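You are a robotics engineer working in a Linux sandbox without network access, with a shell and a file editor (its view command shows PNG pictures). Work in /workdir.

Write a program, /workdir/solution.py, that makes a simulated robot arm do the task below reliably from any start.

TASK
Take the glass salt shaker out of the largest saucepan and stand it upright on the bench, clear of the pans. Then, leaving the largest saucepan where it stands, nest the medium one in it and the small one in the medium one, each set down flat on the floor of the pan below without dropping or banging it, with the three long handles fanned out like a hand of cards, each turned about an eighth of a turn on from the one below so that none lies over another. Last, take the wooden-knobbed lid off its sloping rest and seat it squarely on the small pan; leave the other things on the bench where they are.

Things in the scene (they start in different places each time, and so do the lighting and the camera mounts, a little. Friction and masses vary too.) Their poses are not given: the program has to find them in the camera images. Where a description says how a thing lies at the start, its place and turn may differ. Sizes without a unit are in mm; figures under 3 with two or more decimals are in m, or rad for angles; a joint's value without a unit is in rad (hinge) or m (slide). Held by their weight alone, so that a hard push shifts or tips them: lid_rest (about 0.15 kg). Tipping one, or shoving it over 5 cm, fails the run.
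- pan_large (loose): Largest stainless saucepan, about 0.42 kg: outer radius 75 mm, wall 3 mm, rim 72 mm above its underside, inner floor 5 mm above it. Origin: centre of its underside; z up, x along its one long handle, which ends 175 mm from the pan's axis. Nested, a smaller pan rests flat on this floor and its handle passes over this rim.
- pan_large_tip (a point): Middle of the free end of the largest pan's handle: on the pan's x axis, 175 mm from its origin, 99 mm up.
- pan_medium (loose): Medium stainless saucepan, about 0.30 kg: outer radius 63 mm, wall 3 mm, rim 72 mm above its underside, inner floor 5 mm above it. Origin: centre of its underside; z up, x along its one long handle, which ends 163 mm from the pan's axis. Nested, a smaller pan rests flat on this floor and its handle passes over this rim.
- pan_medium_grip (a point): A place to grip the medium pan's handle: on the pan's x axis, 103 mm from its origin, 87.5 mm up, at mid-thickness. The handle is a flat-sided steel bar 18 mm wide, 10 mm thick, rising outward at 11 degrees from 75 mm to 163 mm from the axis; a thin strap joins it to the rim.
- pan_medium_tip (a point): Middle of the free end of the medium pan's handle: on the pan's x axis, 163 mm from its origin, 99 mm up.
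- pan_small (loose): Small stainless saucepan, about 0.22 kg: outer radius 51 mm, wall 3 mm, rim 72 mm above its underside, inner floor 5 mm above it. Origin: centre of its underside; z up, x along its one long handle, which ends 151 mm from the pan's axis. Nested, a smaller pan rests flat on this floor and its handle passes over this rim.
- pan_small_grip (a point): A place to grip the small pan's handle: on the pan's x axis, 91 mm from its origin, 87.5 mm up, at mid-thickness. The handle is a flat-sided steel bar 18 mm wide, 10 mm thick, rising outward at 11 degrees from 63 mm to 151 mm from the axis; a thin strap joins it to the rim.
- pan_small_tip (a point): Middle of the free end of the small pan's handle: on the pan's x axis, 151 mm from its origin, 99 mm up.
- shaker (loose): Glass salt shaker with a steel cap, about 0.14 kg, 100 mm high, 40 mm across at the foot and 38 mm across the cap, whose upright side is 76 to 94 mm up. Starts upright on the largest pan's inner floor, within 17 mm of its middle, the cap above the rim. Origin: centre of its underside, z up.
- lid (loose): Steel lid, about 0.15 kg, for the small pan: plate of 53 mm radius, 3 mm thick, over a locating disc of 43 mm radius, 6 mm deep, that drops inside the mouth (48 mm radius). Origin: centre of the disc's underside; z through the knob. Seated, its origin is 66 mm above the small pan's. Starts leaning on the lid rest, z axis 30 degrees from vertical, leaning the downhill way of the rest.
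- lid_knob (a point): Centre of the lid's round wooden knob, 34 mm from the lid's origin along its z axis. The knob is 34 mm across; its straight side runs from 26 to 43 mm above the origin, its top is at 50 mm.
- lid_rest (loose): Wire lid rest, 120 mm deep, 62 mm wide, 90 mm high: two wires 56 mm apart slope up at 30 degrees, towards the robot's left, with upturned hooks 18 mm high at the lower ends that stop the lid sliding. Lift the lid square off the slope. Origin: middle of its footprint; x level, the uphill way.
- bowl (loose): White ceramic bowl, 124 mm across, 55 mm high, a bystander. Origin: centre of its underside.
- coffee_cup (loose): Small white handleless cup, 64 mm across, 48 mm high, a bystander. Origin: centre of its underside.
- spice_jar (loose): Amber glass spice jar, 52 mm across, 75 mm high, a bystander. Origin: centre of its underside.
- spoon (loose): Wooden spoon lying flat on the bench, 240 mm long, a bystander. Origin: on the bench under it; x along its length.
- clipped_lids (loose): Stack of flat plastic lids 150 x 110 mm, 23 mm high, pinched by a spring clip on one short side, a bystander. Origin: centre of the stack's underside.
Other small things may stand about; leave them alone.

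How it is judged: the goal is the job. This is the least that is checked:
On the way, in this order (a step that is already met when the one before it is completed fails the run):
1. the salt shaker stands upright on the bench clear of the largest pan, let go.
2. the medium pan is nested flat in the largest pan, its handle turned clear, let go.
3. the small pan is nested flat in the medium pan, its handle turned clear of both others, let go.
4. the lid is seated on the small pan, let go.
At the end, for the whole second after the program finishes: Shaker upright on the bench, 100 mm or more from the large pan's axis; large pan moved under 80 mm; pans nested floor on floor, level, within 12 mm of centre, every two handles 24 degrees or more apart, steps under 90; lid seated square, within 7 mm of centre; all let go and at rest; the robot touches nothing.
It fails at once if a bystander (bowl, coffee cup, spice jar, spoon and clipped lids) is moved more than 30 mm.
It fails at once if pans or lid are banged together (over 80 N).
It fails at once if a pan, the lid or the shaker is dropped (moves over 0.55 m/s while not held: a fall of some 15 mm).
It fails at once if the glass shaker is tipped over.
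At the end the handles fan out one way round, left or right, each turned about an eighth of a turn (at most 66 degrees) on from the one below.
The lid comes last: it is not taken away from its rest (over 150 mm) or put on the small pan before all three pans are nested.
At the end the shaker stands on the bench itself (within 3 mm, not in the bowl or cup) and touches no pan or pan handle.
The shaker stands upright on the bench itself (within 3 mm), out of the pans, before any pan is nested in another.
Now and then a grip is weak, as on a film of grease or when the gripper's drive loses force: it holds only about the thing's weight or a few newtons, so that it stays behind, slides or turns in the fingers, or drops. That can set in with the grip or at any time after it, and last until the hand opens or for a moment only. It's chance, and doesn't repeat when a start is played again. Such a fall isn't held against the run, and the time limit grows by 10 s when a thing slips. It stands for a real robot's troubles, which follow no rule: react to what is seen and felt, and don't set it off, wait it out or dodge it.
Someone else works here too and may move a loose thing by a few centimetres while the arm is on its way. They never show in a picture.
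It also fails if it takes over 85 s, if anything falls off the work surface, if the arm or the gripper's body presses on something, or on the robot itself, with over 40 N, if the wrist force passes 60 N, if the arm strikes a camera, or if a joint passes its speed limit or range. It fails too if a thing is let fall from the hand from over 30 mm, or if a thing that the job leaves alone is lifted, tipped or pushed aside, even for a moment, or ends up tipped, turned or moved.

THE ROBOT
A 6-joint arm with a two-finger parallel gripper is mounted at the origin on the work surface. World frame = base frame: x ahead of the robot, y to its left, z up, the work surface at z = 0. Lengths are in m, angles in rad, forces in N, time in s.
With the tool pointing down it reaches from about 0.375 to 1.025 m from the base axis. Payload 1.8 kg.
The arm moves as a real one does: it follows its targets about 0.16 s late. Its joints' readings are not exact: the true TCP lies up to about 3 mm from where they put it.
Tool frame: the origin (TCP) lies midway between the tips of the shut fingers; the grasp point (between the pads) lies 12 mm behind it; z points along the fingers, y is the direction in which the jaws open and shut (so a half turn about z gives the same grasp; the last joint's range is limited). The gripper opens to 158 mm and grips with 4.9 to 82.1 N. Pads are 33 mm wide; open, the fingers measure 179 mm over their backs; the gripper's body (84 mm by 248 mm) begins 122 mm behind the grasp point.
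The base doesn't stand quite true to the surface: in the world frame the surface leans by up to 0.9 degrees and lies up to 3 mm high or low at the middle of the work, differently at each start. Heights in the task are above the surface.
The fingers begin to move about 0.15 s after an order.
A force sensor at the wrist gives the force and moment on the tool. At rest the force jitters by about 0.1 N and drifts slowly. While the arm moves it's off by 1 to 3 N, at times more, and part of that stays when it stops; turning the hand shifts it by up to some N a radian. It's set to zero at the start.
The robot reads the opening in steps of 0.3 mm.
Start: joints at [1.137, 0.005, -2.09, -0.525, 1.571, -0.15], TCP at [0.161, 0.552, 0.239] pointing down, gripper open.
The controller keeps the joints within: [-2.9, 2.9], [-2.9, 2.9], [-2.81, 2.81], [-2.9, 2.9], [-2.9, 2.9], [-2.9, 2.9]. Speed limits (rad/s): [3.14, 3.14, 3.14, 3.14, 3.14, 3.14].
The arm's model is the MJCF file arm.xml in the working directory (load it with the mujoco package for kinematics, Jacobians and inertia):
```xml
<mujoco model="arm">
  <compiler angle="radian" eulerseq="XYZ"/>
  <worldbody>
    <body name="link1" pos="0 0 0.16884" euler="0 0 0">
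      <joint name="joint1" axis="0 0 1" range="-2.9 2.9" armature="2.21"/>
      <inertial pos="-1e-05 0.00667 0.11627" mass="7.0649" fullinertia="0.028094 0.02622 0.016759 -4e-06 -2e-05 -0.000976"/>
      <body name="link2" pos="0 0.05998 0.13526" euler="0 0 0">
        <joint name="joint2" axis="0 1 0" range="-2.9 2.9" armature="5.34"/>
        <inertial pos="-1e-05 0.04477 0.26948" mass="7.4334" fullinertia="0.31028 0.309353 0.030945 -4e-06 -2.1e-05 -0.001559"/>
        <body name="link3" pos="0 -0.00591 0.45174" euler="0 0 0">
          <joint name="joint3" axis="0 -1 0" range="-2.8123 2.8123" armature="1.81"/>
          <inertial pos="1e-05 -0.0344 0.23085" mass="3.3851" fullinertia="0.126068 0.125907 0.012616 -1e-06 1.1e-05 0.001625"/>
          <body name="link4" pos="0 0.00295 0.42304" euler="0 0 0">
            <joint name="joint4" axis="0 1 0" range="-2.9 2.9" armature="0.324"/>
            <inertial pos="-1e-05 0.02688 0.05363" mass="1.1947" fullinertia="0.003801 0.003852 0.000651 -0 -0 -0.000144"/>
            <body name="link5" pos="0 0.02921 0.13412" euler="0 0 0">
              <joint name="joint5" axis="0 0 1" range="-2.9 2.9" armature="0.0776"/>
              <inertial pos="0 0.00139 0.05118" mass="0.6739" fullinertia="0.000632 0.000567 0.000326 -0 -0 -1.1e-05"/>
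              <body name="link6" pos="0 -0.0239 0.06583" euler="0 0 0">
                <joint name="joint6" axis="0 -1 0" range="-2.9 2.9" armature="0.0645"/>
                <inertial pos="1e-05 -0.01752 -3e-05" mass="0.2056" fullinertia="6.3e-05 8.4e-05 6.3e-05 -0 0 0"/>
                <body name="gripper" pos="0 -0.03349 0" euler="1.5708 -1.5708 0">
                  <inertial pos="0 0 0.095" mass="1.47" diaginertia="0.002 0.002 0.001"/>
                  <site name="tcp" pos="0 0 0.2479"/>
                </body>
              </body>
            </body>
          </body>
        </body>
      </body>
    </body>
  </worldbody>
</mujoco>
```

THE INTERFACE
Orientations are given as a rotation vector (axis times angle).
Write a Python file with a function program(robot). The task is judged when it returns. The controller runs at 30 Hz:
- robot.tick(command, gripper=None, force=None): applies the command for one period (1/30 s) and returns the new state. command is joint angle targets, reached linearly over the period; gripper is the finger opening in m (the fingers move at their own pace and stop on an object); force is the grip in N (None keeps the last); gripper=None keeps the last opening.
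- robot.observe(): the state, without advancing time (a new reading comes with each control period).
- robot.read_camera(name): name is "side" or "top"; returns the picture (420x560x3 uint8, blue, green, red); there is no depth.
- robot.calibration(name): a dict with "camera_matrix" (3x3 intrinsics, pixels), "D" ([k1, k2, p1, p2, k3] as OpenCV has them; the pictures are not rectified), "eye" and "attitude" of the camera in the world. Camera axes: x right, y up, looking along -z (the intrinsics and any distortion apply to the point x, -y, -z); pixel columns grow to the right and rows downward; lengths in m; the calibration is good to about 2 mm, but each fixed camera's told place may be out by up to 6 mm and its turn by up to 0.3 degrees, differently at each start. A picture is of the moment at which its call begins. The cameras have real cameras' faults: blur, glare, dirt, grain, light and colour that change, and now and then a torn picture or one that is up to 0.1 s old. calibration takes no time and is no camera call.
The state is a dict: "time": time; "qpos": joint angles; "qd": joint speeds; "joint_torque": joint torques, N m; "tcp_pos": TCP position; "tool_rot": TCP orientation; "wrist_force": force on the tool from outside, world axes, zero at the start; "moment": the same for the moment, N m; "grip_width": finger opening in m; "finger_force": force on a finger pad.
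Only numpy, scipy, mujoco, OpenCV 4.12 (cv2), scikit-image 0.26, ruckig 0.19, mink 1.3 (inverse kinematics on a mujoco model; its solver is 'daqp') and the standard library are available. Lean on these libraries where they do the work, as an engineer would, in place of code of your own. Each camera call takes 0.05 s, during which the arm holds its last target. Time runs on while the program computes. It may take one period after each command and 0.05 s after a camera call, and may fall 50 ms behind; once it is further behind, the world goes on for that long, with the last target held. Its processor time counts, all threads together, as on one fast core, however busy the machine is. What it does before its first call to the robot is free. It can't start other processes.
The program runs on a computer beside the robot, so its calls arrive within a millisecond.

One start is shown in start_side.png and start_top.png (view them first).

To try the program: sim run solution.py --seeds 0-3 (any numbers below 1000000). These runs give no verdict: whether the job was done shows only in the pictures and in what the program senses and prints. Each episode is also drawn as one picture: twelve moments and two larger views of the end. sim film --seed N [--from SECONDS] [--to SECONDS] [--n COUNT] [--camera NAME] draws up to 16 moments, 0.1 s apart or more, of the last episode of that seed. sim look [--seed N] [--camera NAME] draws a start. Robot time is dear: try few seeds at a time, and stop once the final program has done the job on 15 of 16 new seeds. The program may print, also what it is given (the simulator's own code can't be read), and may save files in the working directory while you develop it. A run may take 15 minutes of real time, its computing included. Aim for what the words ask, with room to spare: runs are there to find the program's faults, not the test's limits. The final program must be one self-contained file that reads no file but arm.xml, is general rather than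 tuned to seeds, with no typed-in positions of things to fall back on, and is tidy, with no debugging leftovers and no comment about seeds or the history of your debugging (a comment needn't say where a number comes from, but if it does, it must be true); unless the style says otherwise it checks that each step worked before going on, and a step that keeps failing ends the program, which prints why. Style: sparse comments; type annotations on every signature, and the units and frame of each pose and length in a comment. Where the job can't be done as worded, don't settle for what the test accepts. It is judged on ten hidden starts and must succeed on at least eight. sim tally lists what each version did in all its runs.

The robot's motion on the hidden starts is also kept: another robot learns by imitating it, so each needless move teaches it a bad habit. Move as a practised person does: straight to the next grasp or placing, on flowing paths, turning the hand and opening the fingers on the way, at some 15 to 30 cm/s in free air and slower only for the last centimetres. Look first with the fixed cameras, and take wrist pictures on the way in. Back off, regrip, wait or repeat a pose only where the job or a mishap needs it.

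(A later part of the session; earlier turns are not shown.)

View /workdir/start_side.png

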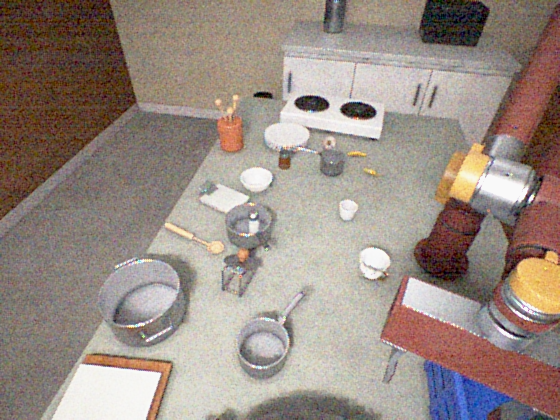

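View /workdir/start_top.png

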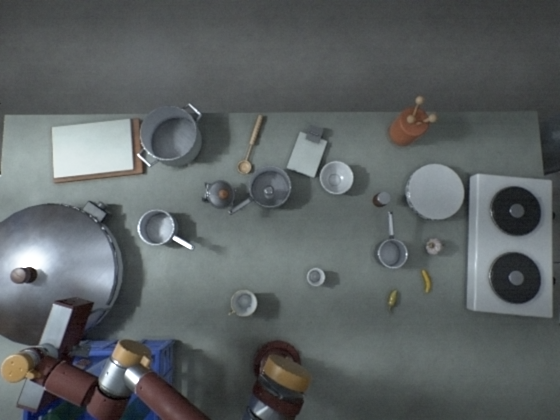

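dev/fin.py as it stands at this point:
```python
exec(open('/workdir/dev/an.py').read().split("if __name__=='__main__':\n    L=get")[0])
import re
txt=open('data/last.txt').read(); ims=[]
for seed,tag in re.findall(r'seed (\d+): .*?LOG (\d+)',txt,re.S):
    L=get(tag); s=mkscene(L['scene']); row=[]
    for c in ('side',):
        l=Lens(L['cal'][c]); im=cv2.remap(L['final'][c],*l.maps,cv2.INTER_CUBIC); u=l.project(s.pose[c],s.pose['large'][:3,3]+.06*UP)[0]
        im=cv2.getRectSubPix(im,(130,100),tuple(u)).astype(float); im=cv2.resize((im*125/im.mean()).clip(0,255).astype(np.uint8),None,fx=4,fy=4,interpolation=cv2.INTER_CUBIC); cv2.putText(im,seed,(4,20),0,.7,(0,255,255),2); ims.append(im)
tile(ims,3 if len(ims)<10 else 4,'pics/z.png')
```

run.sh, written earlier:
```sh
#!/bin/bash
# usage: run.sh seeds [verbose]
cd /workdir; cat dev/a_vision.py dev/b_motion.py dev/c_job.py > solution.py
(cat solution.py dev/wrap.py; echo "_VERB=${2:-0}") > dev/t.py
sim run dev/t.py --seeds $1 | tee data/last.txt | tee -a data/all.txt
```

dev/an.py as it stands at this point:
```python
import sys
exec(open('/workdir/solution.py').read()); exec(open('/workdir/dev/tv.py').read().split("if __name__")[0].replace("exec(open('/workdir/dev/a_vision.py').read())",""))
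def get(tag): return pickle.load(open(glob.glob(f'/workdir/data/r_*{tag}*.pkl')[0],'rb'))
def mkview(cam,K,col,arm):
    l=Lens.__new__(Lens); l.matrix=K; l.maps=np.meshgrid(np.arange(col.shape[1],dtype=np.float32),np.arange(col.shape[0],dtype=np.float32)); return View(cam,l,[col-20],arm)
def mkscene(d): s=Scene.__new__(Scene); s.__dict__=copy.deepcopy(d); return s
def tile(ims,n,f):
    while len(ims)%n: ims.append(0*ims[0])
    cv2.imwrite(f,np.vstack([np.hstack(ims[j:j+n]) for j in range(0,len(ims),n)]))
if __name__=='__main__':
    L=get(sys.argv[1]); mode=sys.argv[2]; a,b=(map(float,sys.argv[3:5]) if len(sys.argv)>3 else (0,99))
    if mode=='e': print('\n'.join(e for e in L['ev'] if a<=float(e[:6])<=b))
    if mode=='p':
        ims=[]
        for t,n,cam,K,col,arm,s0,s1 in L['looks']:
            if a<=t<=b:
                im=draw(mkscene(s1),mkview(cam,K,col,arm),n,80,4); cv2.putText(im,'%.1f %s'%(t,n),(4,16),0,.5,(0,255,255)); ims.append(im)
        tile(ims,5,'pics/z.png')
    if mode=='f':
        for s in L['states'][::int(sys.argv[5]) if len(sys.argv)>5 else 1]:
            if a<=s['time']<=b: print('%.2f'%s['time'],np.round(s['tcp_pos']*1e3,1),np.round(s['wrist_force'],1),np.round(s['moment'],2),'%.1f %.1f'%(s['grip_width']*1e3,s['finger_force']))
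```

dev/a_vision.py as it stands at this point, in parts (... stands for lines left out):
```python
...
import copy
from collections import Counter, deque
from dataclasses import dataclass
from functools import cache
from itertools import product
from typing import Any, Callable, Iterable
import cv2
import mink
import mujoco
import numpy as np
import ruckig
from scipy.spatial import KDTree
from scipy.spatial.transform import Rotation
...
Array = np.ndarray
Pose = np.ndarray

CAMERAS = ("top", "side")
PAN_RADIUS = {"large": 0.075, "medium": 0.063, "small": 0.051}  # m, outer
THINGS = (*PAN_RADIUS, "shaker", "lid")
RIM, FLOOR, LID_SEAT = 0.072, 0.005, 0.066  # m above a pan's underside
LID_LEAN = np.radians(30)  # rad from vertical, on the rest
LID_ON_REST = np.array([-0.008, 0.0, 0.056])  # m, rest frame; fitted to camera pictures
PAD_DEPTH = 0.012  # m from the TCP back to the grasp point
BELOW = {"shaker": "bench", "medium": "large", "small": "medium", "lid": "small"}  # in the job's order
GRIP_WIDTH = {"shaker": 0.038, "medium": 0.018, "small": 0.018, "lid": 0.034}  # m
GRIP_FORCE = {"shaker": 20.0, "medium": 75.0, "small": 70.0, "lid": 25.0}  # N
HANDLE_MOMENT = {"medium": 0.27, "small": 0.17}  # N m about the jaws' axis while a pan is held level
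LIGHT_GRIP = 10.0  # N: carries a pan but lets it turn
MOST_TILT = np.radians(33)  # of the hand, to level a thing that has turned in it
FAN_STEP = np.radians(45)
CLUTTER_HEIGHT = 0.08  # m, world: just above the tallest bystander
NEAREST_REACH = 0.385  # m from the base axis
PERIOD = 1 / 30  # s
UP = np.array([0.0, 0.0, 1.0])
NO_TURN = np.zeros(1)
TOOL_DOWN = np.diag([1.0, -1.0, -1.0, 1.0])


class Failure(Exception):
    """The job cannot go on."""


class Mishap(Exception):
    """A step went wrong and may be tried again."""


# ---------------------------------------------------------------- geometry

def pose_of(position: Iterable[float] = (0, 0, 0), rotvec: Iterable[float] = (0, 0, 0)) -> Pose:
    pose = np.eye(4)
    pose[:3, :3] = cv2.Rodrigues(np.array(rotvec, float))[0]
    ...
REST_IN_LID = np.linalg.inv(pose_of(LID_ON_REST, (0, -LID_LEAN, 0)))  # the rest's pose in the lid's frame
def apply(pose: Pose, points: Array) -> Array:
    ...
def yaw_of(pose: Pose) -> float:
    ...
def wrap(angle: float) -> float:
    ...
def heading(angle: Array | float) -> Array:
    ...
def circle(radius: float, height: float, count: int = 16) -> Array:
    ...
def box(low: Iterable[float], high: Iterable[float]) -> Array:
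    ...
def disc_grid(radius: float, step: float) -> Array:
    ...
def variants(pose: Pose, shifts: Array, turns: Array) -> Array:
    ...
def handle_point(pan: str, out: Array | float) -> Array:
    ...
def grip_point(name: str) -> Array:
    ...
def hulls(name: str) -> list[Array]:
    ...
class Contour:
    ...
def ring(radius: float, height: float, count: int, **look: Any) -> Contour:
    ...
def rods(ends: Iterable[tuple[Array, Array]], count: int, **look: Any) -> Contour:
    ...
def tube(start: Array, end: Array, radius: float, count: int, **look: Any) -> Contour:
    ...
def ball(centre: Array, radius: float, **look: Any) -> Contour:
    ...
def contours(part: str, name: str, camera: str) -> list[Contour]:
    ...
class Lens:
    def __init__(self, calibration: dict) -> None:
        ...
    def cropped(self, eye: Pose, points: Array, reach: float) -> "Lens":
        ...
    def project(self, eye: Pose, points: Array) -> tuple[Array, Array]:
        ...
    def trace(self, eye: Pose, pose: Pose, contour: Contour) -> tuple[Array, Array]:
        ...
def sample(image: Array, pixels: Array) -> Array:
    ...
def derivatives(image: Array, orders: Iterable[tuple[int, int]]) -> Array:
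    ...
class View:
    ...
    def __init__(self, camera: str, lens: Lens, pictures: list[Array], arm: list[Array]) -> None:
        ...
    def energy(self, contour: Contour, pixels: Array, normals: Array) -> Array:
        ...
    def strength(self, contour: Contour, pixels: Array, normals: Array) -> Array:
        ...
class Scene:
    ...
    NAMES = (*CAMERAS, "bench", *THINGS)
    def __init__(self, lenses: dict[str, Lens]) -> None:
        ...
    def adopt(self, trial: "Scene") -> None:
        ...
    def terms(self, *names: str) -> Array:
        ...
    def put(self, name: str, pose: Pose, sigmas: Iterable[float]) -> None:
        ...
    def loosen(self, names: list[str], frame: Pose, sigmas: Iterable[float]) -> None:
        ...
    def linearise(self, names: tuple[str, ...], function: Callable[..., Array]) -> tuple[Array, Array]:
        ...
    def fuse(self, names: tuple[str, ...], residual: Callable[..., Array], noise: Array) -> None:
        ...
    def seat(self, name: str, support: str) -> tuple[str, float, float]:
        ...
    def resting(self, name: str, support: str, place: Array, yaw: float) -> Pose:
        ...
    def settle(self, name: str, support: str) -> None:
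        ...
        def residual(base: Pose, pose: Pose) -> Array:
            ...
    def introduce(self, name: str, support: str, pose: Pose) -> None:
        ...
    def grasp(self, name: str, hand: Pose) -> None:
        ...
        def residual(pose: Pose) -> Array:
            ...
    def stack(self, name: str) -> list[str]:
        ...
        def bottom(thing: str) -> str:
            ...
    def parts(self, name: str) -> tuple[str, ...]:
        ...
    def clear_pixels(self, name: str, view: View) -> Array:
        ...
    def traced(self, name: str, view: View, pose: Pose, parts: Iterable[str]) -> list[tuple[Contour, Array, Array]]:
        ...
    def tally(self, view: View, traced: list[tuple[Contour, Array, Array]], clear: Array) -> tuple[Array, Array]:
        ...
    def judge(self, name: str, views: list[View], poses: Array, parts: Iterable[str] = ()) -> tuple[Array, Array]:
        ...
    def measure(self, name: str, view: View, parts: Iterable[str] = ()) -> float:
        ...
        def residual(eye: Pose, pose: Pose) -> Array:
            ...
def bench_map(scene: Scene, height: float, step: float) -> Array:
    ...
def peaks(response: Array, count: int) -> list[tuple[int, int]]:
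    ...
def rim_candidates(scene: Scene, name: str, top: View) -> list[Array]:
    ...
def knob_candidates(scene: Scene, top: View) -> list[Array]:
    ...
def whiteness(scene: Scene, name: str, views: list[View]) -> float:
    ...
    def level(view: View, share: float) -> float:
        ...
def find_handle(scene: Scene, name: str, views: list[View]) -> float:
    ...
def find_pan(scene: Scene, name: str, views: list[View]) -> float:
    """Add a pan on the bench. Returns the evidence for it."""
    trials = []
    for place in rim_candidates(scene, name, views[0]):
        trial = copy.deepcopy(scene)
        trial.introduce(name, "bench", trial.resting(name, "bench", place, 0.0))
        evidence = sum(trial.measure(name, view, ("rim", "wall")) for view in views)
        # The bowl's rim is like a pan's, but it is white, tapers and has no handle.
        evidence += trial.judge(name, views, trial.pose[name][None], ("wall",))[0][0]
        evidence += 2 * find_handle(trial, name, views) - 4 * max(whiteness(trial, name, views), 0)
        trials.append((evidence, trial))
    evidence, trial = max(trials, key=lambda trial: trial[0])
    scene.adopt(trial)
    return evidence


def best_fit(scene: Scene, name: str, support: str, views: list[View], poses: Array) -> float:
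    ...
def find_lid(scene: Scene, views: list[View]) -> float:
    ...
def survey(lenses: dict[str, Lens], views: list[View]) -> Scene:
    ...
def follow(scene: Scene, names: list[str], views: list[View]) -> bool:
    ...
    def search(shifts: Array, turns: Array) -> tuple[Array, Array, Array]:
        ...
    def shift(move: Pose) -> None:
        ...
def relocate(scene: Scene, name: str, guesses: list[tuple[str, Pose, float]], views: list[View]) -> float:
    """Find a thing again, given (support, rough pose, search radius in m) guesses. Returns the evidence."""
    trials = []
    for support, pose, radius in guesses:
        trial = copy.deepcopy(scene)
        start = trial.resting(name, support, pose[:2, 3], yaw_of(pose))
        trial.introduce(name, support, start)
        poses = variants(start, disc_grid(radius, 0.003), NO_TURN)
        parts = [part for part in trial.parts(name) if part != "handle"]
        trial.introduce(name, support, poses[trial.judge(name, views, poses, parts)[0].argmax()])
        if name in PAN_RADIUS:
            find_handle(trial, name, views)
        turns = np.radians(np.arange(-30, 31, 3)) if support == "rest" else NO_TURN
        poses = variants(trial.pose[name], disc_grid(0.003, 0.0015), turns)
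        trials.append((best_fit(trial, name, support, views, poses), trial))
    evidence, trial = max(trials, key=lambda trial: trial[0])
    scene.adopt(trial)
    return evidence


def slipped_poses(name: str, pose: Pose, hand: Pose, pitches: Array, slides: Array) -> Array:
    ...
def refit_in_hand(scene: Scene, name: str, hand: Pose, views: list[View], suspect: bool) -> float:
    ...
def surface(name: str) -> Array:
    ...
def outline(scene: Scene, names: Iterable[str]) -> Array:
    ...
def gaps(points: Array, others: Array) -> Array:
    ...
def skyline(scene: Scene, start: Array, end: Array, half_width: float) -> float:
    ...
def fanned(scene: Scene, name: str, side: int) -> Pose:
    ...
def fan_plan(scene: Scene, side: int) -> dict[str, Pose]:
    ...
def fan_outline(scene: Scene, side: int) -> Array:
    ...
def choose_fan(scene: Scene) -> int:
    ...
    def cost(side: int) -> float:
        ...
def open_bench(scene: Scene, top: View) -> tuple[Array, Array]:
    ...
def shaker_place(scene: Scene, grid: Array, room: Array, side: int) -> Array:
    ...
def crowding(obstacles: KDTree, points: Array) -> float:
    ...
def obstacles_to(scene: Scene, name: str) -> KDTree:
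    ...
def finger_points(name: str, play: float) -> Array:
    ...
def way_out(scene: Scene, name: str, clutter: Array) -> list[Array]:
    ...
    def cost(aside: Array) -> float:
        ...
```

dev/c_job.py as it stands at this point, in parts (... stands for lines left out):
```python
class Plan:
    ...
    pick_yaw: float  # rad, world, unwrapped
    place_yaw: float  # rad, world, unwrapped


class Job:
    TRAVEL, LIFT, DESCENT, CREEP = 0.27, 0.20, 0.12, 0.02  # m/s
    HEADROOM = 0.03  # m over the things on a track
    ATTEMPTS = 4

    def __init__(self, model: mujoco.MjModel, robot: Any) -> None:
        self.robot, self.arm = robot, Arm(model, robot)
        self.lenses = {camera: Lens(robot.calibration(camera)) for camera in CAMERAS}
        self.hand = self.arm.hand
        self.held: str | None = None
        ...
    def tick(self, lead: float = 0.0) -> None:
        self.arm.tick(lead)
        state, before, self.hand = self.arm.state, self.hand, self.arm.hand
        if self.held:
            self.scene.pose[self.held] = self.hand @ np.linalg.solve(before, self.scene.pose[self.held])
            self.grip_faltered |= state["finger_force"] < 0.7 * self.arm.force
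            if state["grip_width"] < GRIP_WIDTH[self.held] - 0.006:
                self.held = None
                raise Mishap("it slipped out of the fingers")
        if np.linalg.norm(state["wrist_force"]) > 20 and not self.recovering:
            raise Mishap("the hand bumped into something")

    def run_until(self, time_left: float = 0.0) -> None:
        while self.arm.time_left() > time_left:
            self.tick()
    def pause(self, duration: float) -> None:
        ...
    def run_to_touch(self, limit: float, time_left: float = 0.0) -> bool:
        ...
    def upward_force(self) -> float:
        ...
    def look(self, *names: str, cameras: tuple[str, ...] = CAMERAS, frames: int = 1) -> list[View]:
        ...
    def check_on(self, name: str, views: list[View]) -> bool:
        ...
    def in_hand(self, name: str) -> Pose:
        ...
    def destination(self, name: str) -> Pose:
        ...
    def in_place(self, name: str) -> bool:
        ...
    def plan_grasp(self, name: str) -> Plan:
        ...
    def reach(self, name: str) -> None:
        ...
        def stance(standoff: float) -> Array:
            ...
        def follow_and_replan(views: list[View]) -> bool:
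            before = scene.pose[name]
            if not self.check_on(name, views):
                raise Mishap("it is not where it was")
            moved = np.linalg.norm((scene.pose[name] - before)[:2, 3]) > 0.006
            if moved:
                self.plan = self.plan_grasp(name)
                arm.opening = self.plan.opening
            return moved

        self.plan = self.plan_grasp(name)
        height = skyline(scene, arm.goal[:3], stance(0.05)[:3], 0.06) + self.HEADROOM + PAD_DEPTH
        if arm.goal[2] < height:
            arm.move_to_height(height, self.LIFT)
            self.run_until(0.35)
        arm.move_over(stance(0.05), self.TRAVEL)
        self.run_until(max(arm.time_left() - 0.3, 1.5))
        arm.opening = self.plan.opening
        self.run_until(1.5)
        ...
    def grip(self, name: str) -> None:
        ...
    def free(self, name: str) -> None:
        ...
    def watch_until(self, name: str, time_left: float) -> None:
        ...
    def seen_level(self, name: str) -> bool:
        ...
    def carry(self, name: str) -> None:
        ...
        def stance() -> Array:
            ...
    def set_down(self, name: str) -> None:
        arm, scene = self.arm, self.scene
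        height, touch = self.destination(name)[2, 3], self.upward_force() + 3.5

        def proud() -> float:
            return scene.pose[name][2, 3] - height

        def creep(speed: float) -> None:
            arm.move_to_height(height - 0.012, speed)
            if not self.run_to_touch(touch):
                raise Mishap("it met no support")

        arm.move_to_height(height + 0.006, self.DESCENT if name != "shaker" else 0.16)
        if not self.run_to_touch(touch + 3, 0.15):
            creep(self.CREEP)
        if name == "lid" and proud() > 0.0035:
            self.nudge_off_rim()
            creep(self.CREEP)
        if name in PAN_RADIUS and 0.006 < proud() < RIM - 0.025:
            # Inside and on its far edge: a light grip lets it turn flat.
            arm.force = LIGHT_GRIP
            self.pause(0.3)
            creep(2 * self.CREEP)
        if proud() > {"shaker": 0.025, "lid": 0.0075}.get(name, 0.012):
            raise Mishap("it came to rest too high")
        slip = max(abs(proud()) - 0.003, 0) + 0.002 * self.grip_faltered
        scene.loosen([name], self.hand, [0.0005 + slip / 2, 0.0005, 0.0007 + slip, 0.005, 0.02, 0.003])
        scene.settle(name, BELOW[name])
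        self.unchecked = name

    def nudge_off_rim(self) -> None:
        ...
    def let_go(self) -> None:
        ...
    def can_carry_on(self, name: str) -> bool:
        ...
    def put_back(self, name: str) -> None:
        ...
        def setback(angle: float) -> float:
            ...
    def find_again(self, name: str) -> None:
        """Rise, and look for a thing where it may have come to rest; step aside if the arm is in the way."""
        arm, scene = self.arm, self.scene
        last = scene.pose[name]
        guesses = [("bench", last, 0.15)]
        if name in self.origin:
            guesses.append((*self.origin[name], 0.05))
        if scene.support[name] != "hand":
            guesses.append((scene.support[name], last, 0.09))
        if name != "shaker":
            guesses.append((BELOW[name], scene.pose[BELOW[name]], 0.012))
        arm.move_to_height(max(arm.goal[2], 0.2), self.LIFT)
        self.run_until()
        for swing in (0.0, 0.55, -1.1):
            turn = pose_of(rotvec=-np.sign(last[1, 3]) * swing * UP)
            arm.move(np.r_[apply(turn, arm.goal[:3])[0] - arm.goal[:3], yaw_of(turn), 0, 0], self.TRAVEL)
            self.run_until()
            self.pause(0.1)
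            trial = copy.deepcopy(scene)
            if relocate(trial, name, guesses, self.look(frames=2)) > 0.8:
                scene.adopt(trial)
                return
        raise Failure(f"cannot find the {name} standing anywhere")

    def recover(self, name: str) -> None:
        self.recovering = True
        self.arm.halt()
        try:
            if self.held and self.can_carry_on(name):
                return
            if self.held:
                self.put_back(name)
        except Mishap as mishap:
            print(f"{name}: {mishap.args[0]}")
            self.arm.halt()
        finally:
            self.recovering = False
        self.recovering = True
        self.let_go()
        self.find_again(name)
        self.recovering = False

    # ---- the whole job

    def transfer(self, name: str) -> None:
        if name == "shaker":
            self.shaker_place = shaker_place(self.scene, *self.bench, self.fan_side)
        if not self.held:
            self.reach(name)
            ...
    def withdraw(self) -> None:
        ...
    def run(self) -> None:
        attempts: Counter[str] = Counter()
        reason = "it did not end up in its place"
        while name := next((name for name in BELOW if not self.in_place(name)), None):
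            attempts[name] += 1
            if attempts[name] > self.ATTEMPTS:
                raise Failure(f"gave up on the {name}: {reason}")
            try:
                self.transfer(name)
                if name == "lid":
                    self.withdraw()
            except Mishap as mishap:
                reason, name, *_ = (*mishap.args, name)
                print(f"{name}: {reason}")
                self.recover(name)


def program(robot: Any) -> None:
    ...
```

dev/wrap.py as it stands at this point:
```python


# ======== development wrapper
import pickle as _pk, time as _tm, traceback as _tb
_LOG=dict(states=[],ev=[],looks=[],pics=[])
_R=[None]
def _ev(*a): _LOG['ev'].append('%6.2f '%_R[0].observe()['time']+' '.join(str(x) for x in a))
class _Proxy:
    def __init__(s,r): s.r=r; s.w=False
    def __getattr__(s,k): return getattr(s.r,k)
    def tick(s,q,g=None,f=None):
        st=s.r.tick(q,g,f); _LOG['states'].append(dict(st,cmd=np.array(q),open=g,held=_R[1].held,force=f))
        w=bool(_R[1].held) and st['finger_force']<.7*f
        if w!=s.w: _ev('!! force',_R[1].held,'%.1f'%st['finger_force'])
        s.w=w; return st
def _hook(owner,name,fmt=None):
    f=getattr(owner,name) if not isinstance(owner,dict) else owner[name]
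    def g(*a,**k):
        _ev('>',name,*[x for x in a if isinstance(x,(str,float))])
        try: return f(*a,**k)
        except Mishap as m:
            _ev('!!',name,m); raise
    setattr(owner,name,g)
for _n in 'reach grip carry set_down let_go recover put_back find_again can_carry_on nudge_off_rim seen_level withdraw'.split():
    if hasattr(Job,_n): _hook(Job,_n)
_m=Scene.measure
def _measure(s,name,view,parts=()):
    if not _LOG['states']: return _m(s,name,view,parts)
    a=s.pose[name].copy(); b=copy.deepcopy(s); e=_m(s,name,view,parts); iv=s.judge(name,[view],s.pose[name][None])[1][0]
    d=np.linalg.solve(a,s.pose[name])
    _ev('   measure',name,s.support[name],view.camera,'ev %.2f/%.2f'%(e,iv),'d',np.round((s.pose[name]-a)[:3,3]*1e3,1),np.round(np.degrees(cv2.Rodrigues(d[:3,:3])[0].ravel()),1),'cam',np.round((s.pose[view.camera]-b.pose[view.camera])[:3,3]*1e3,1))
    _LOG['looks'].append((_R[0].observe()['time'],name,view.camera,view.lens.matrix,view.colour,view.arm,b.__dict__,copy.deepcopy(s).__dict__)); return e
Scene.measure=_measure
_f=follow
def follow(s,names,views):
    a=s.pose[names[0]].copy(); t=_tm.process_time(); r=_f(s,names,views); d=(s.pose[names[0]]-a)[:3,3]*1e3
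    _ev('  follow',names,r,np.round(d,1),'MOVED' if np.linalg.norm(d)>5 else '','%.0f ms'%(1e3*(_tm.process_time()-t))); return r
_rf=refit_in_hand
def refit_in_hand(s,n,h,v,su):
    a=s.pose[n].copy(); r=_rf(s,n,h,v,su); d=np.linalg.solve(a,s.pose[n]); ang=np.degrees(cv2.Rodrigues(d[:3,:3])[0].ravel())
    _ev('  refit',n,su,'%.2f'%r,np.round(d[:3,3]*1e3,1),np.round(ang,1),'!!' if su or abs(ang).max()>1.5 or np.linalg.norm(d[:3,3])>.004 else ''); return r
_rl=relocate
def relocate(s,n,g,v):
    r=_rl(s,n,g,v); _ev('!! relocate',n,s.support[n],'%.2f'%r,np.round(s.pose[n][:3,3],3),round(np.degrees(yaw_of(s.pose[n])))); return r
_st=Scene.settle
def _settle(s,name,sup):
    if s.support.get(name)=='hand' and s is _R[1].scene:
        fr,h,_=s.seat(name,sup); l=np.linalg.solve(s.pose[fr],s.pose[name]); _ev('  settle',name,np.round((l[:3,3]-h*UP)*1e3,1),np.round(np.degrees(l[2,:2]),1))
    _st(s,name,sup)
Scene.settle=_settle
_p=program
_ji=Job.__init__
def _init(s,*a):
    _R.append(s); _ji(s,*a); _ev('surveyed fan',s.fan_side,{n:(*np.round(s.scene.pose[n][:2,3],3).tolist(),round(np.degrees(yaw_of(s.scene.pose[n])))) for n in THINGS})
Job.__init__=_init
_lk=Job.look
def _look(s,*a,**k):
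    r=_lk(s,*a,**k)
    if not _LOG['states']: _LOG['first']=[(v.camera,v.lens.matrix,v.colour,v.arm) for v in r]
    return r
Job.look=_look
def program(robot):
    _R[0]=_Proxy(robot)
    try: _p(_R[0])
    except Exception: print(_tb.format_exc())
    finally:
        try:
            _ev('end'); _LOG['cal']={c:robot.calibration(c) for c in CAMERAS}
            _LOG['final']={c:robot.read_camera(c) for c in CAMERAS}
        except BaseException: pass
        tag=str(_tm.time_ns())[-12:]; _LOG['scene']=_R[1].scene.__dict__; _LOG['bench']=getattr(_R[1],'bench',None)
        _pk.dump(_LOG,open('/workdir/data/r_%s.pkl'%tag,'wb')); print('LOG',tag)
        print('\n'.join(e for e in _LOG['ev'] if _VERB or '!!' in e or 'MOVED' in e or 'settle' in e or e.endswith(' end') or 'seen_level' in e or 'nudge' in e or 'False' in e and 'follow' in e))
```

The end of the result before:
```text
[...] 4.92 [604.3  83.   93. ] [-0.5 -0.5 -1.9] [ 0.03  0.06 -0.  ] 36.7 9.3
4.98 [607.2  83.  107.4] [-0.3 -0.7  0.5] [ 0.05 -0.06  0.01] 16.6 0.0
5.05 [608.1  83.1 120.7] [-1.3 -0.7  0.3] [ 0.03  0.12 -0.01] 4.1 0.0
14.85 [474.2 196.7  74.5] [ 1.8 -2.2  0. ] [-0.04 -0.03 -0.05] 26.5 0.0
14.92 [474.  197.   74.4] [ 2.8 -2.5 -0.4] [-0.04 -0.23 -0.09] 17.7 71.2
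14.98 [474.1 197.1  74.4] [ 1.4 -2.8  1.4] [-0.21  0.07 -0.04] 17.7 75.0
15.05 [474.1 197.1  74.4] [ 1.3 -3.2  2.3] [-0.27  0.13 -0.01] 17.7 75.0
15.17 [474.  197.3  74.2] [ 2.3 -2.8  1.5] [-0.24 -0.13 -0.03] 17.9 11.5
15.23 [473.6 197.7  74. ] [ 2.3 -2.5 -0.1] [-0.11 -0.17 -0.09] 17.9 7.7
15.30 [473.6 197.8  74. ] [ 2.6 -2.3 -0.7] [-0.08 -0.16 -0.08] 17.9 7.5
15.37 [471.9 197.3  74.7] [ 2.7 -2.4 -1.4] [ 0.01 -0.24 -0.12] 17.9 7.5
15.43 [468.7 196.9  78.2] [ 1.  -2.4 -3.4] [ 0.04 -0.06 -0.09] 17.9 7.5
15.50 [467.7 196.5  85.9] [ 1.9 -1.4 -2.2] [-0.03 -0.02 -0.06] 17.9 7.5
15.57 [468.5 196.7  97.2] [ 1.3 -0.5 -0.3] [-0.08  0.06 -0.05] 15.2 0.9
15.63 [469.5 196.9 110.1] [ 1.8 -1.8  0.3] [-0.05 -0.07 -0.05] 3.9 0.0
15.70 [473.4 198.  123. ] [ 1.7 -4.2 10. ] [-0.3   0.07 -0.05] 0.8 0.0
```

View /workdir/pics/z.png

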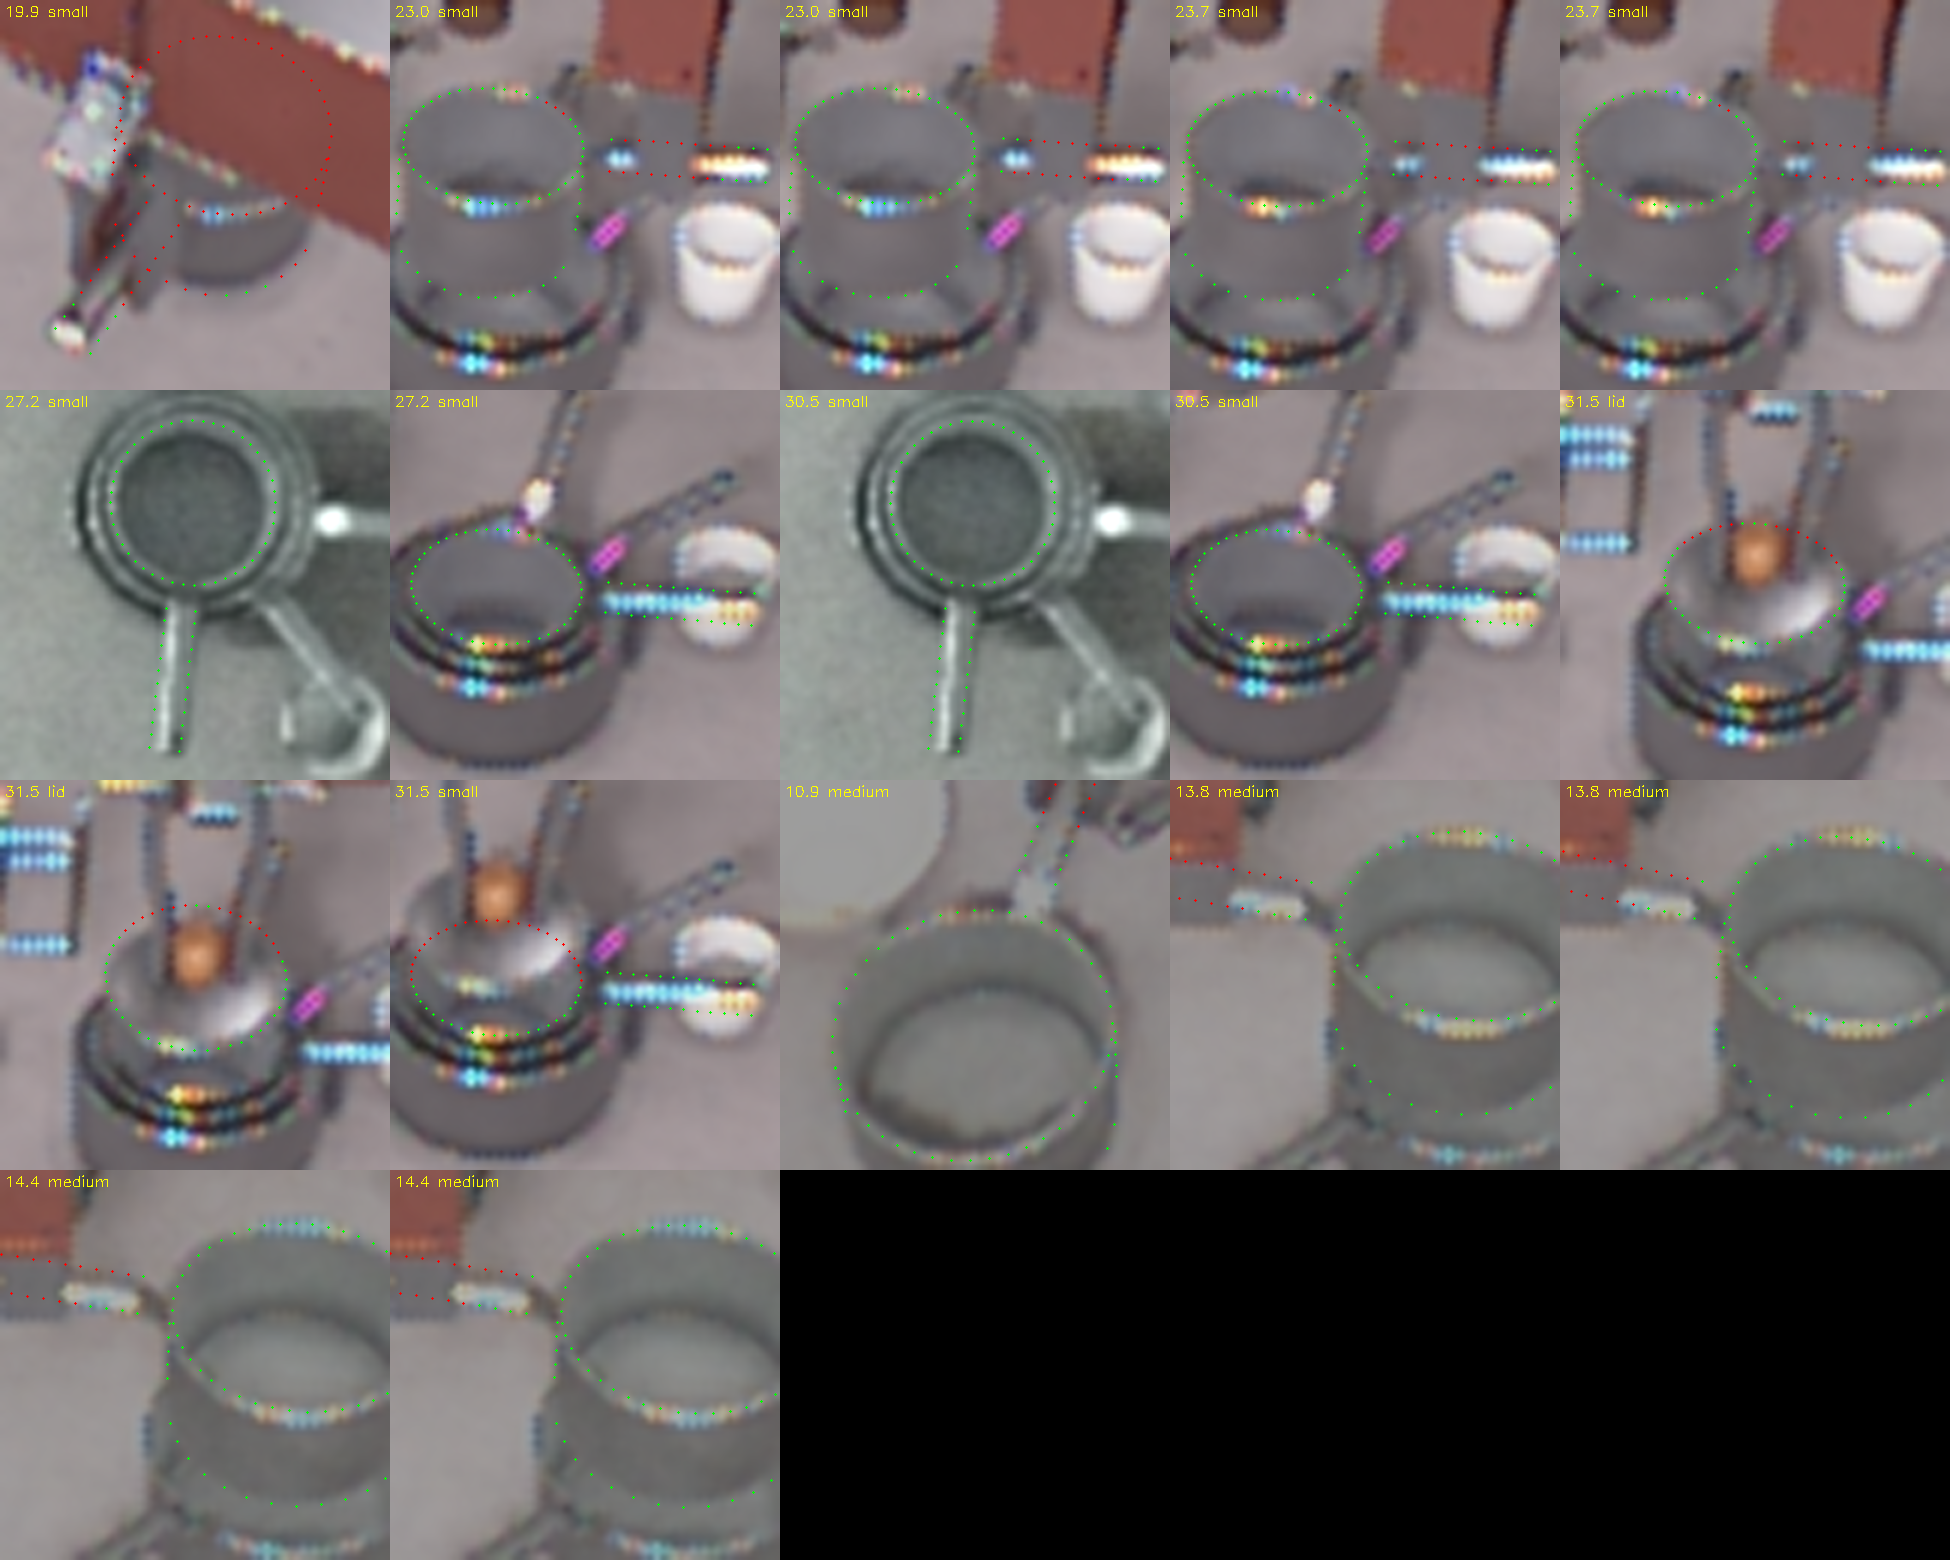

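```bash
cd /workdir; python - <<'E'
def rep(a,b):
    global s
    assert s.count(a)==1,a
    s=s.replace(a,b)
s=open('dev/a_vision.py').read()
rep("[-0.008, 0.0, 0.056]","[-0.008, 0.0, 0.055]")
rep('''        parts = [part for part in trial.parts(name) if part != "handle"]
''','''        for pan in set(PAN_RADIUS) - {name}:
            inside = gaps(poses[:, :3, 3], trial.pose[pan][None, :3, 3]) < PAN_RADIUS[pan]
            poses = poses[inside if pan == support else ~inside | (support != "bench")]
        if not len(poses):
            continue
        parts = [part for part in trial.parts(name) if part != "handle"]
''')
rep('''    evidence, trial = max(trials, key=lambda trial: trial[0])
    scene.adopt(trial)
    return evidence


def slipped''','''    evidence, trial = max(trials, key=lambda trial: trial[0], default=(0.0, scene))
    scene.adopt(trial)
    return evidence


def slipped''')
rep('''    """A step went wrong and may be tried again."""
''','''    """A step went wrong and may be tried again. It concerns the thing being moved unless one is named."""

    def __init__(self, reason: str, thing: str | None = None) -> None:
        super().__init__(reason)
        self.thing = thing


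class WeakGrip(Mishap):
    """The fingers lost their force before the thing had left its place."""
''')
open('dev/a_vision.py','w').write(s)

s=open('dev/c_job.py').read()
rep('''            self.grip_faltered |= state["finger_force"] < 0.7 * self.arm.force
            if state["grip_width"] < GRIP_WIDTH[self.held] - 0.006:
                self.held = None
                raise Mishap("it slipped out of the fingers")
''','''            if state["grip_width"] < GRIP_WIDTH[self.held] - 0.006:
                self.held = None
                raise Mishap("it slipped out of the fingers")
            if state["finger_force"] < 0.65 * self.arm.force:
                self.grip_faltered = True
                lifted = (self.scene.pose[self.held] - self.origin[self.held][1])[:3, 3]
                if np.linalg.norm(lifted) < 0.03 and not self.recovering:
                    raise WeakGrip("the grip went weak")
''')
rep('''        self.plan = self.plan_grasp(name)
        height = skyline''','''        self.plan = self.plan_grasp(name)
        if np.linalg.norm(stance(0.0)[:4] - arm.goal[:4]) < 0.06 and np.linalg.norm(stance(0.0)[:3] - arm.goal[:3]) < 0.007:
            return
        height = skyline'''.replace("np.linalg.norm(stance(0.0)[:4] - arm.goal[:4]) < 0.06 and np.linalg.norm(stance(0.0)[:3] - arm.goal[:3]) < 0.007","np.allclose(stance(0.0), arm.goal, 0, [0.006] * 3 + [0.1] * 3)"))
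rep("arm.move_to_height(max(arm.goal[2], 0.2), self.LIFT)","arm.move_to_height(max(arm.goal[2], 0.165), self.LIFT)")
a=s.index("    def recover"); b=s.index("    # ---- the whole job")
s=s[:a]+'''    def loosen_in_place(self, name: str) -> None:
        """Return a thing that has hardly been lifted, and open the fingers for a fresh grip."""
        arm, scene = self.arm, self.scene
        support, origin = self.origin[name]
        arm.turn_about(np.zeros(3))
        grasp = arm.stance(origin @ self.plan.hold, self.plan.pick_yaw)
        if np.linalg.norm((arm.goal - grasp)[:3]) > 0.003:
            arm.move(grasp - arm.goal, 0.06)
            self.run_to_touch(self.upward_force() + 10)
            self.pause(0.15)
        self.let_go()
        scene.loosen([name], self.hand, [0.002, 0.002, 0.003, 0.02, 0.04, 0.02])
        scene.settle(name, support)
        self.pause(0.1)
        self.check_on(name, self.look(name, cameras=("side",)))

    def recover(self, name: str, mishap: Mishap) -> None:
        self.arm.halt()
        try:
            if isinstance(mishap, WeakGrip):
                self.loosen_in_place(name)
                return
            if self.held and self.can_carry_on(name):
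                return
            if self.held:
                self.put_back(name)
        except Mishap as further:
            print(f"{name}: {further}")
            self.arm.halt()
        self.let_go()
        self.find_again(name)

'''+s[b:]
rep('''                reason, name, *_ = (*mishap.args, name)
                print(f"{name}: {reason}")
                self.recover(name)
''','''                name, reason = mishap.thing or name, str(mishap)
                print(f"{name}: {reason}")
                self.recovering = True
                self.recover(name, mishap)
                self.recovering = False
''')
rep("    ATTEMPTS = 4","    ATTEMPTS = 5")
rep("proud() > 0.0035","proud() > 0.004")
open('dev/c_job.py','w').write(s)

s=open('dev/wrap.py').read()
rep("        st=s.r.tick(q,g,f);","""        J=_R[1]
        for n,(ph,d,dur,ff) in _INJ.items():
            if J.held==n and n not in s.t0:
                o=(J.scene.pose[n]-J.origin[n][1])[:3,3]; e=(J.scene.pose[n]-J.destination(n))[:3,3]
                if (ph=='up' and o[2]>d) or (ph=='go' and np.linalg.norm(o[:2])>d) or (ph=='dn' and np.linalg.norm(e)<d): s.t0[n]=J.arm.clock; _ev('!! inject',n)
            if J.held==n and n in s.t0 and J.arm.clock-s.t0[n]<dur: f=min(f,ff)
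            if J.held!=n and n in s.t0: s.t0[n]=-99
        st=s.r.tick(q,g,f);""")
rep("s.w=False\n","s.w=False; s.t0={}\n")
rep("w=bool(_R[1].held) and st['finger_force']<.7*f","w=bool(_R[1].held) and st['finger_force']<.7*_R[1].arm.force")
rep("'reach grip","'loosen_in_place reach grip")
rep("or 'nudge' in e","or 'nudge' in e or 'put_back' in e")
open('dev/wrap.py','w').write(s)
s=open('dev/run.sh').read()
rep('echo "_VERB=${2:-0}"','echo "_VERB=${2:-0}"; echo "_INJ=dict(${3})"; echo "$4"')
open('dev/run.sh','w').write(s)
E
dev/run.sh 10-11 0 "medium=('go',.06,50,6.),small=('go',.08,.2,6.)" && python dev/fin.py
```

```text
seed 10: ran (57.14 s, 0.64 s of it while the program computed)
  peaks (forces smoothed over 0.04 s; joint_speed as a share of its limit): {'wrist_N': 38.09, 'joint_speed': 0.47}
  printed:
    medium: it turned in the fingers
    medium: it turned in the fingers
    small: it turned in the fingers
    lid: it came to rest too high
    LOG 943711998623
      7.87   settle shaker [-133.4   59.5    3.4] [0.2 0. ]
     12.27 !! inject medium
     12.30 !! force medium 5.9
     12.37 > seen_level medium
     12.53 !! seen_level it turned in the fingers
     12.53 !! carry it turned in the fingers
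     13.13   refit medium True 1.93 [ 60.4   0.5 -43.1] [  0.1 -32.1  -0. ] !!
     15.57 > seen_level medium
     15.73 !! seen_level it turned in the fingers
     15.73 !! carry it turned in the fingers
     16.33   refit medium True -1.21 [-0. -0.  0.] [0. 0. 0.] !!
     16.33 > put_back medium
     25.70 !! force None 10.0
     27.27 !! relocate medium bench 1.80 [0.486 0.291 0.002] -36
     33.88   settle medium [-0.4  0.4 -2.3] [-0.1 -0.1]
     37.71 > seen_level small
     38.64 !! inject small
     38.67 !! force small 6.0
     38.91 !! force small 70.0
     39.54 > seen_level small
     39.71 !! seen_level it turned in the fingers
     39.71 !! carry it turned in the fingers
     40.31   refit small True 0.27 [ 48.2  -0.7 -33.8] [ -0.  -27.4   0.1] !!
     42.17   refit small True -0.22 [ 0. -0.  0.] [0. 0. 0.] !!
     43.71   settle small [-1.5  0.4 -1. ] [-0.1 -0.2]
     46.16   follow ['lid'] True [  0.2 -10.1  -0.1] MOVED 87 ms
     50.88 > nudge_off_rim
     51.48 !! set_down it came to rest too high
     52.08   refit lid True 0.23 [ 3.5  0.  -9.4] [ 0.  -3.5 -0. ] !!
     54.48   settle lid [-0.6 -0.5 -4.1] [ 0.  -0.2]
     55.74 end
seed 11: ran (74.05 s, 1.52 s of it while the program computed)
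  peaks (forces smoothed over 0.04 s; joint_speed as a share of its limit): {'wrist_N': 18.15, 'joint_speed': 0.48}
  printed:
    medium: it turned in the fingers
    small: it turned in the fingers
    small: it will not line up
    small: it will not line up
    small: it came to rest too high
    small: it is not where it was
    stopped: gave up on the small: it is not where it was
    LOG 056604987746
      7.23   settle shaker [121.7 140.4  -0.6] [0.2 0. ]
     11.70 !! inject medium
     11.73 !! force medium 6.0
     11.80 > seen_level medium
     11.97 !! seen_level it turned in the fingers
     11.97 !! carry it turned in the fingers
     12.57   refit medium True 0.93 [145.9  -0.6 -47.1] [ -0.1 -67.8   0.1] !!
     12.57 > put_back medium
     20.33 !! force None 10.0
     21.92 !! relocate medium bench 2.00 [ 0.34   0.264 -0.002] -41
     25.35   follow ['large'] True [ 23.4 -27.7   0.1] MOVED 151 ms
     27.65   settle medium [0.5 0.7 1.1] [-0.  0.]
     32.32 !! inject small
     32.35 !! force small 6.0
     32.45 > seen_level small
     32.57 !! force small 70.0
     32.62 !! seen_level it turned in the fingers
     32.62 !! carry it turned in the fingers
     33.22   refit small True 0.27 [ 79.5  -0.5 -41.7] [ -0.1 -41.7   0. ] !!
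     33.22 > put_back small
     35.55 !! force small 29.2
     35.62 !! force small 70.0
     39.54 !! relocate small medium 0.94 [0.568 0.021 0.01 ] -119
     43.27   follow ['large', 'medium'] True [-6. 10. -0.] MOVED 219 ms
     44.11   follow ['large', 'medium'] True [-3.3 12.2 -0.2] MOVED 102 ms
     44.81   follow ['large', 'medium'] True [ -0.3 -21.3   0.1] MOVED 130 ms
     45.64   follow ['large', 'medium'] True [-0.5 22.3 -0.1] MOVED 129 ms
     46.41   follow ['large', 'medium'] True [  0.2 -23.6   0.1] MOVED 130 ms
     47.17   follow ['large', 'medium'] True [-0.5 23.6 -0.1] MOVED 122 ms
     47.71 !! carry it will not line up
     48.31   refit small True 0.41 [ 2.8  0.1 -0.9] [ 0.  -0.4 -0. ] !!
     48.58   follow ['large', 'medium'] True [  0.7 -25.8   0. ] MOVED 225 ms
     49.58   follow ['large', 'medium'] True [ 9.3 21.1 -0. ] MOVED 131 ms
     50.34   follow ['large', 'medium'] True [ -2.1 -22.5   0.1] MOVED 133 ms
     51.11   refit small False 0.12 [ 3.5 -2.5 -6.9] [ 0.3 -1.6  0.1] !!
     51.11   follow ['large', 'medium'] True [-7.2 27.4 -0.1] MOVED 137 ms
     51.91   follow ['large', 'medium'] True [-8.5 -5.3 -0. ] MOVED 133 ms
     52.54   follow ['large', 'medium'] True [ 9.   5.7 -0. ] MOVED 123 ms
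     53.27 !! carry it will not line up
     53.88   refit small True 0.51 [-1.2  0.2 -0.7] [ 0.1 -0.2  0.1] !!
     56.51 !! set_down it came to rest too high
     57.11   refit small True 0.39 [ 52.9   1.3 -41.4] [  0.  -32.3  -0. ] !!
     57.11 > put_back small
     65.43 !! relocate small medium 0.79 [0.561 0.028 0.008] -114
     67.45 !! relocate small medium 0.73 [0.562 0.029 0.009] -114
     70.49 !! relocate small medium 1.07 [0.561 0.028 0.008] -114
     71.56   follow ['large', 'medium', 'small'] False [ -0. -14.   0.] MOVED 296 ms
     71.56 !! reach it is not where it was
     72.59 !! relocate small medium 1.06 [0.562 0.03  0.008] -114
     72.59 end
seed 10 drawn, picture: /workdir/pics/film_73_10.png
seed 11 drawn, picture: /workdir/pics/film_73_11.png
2 run
```

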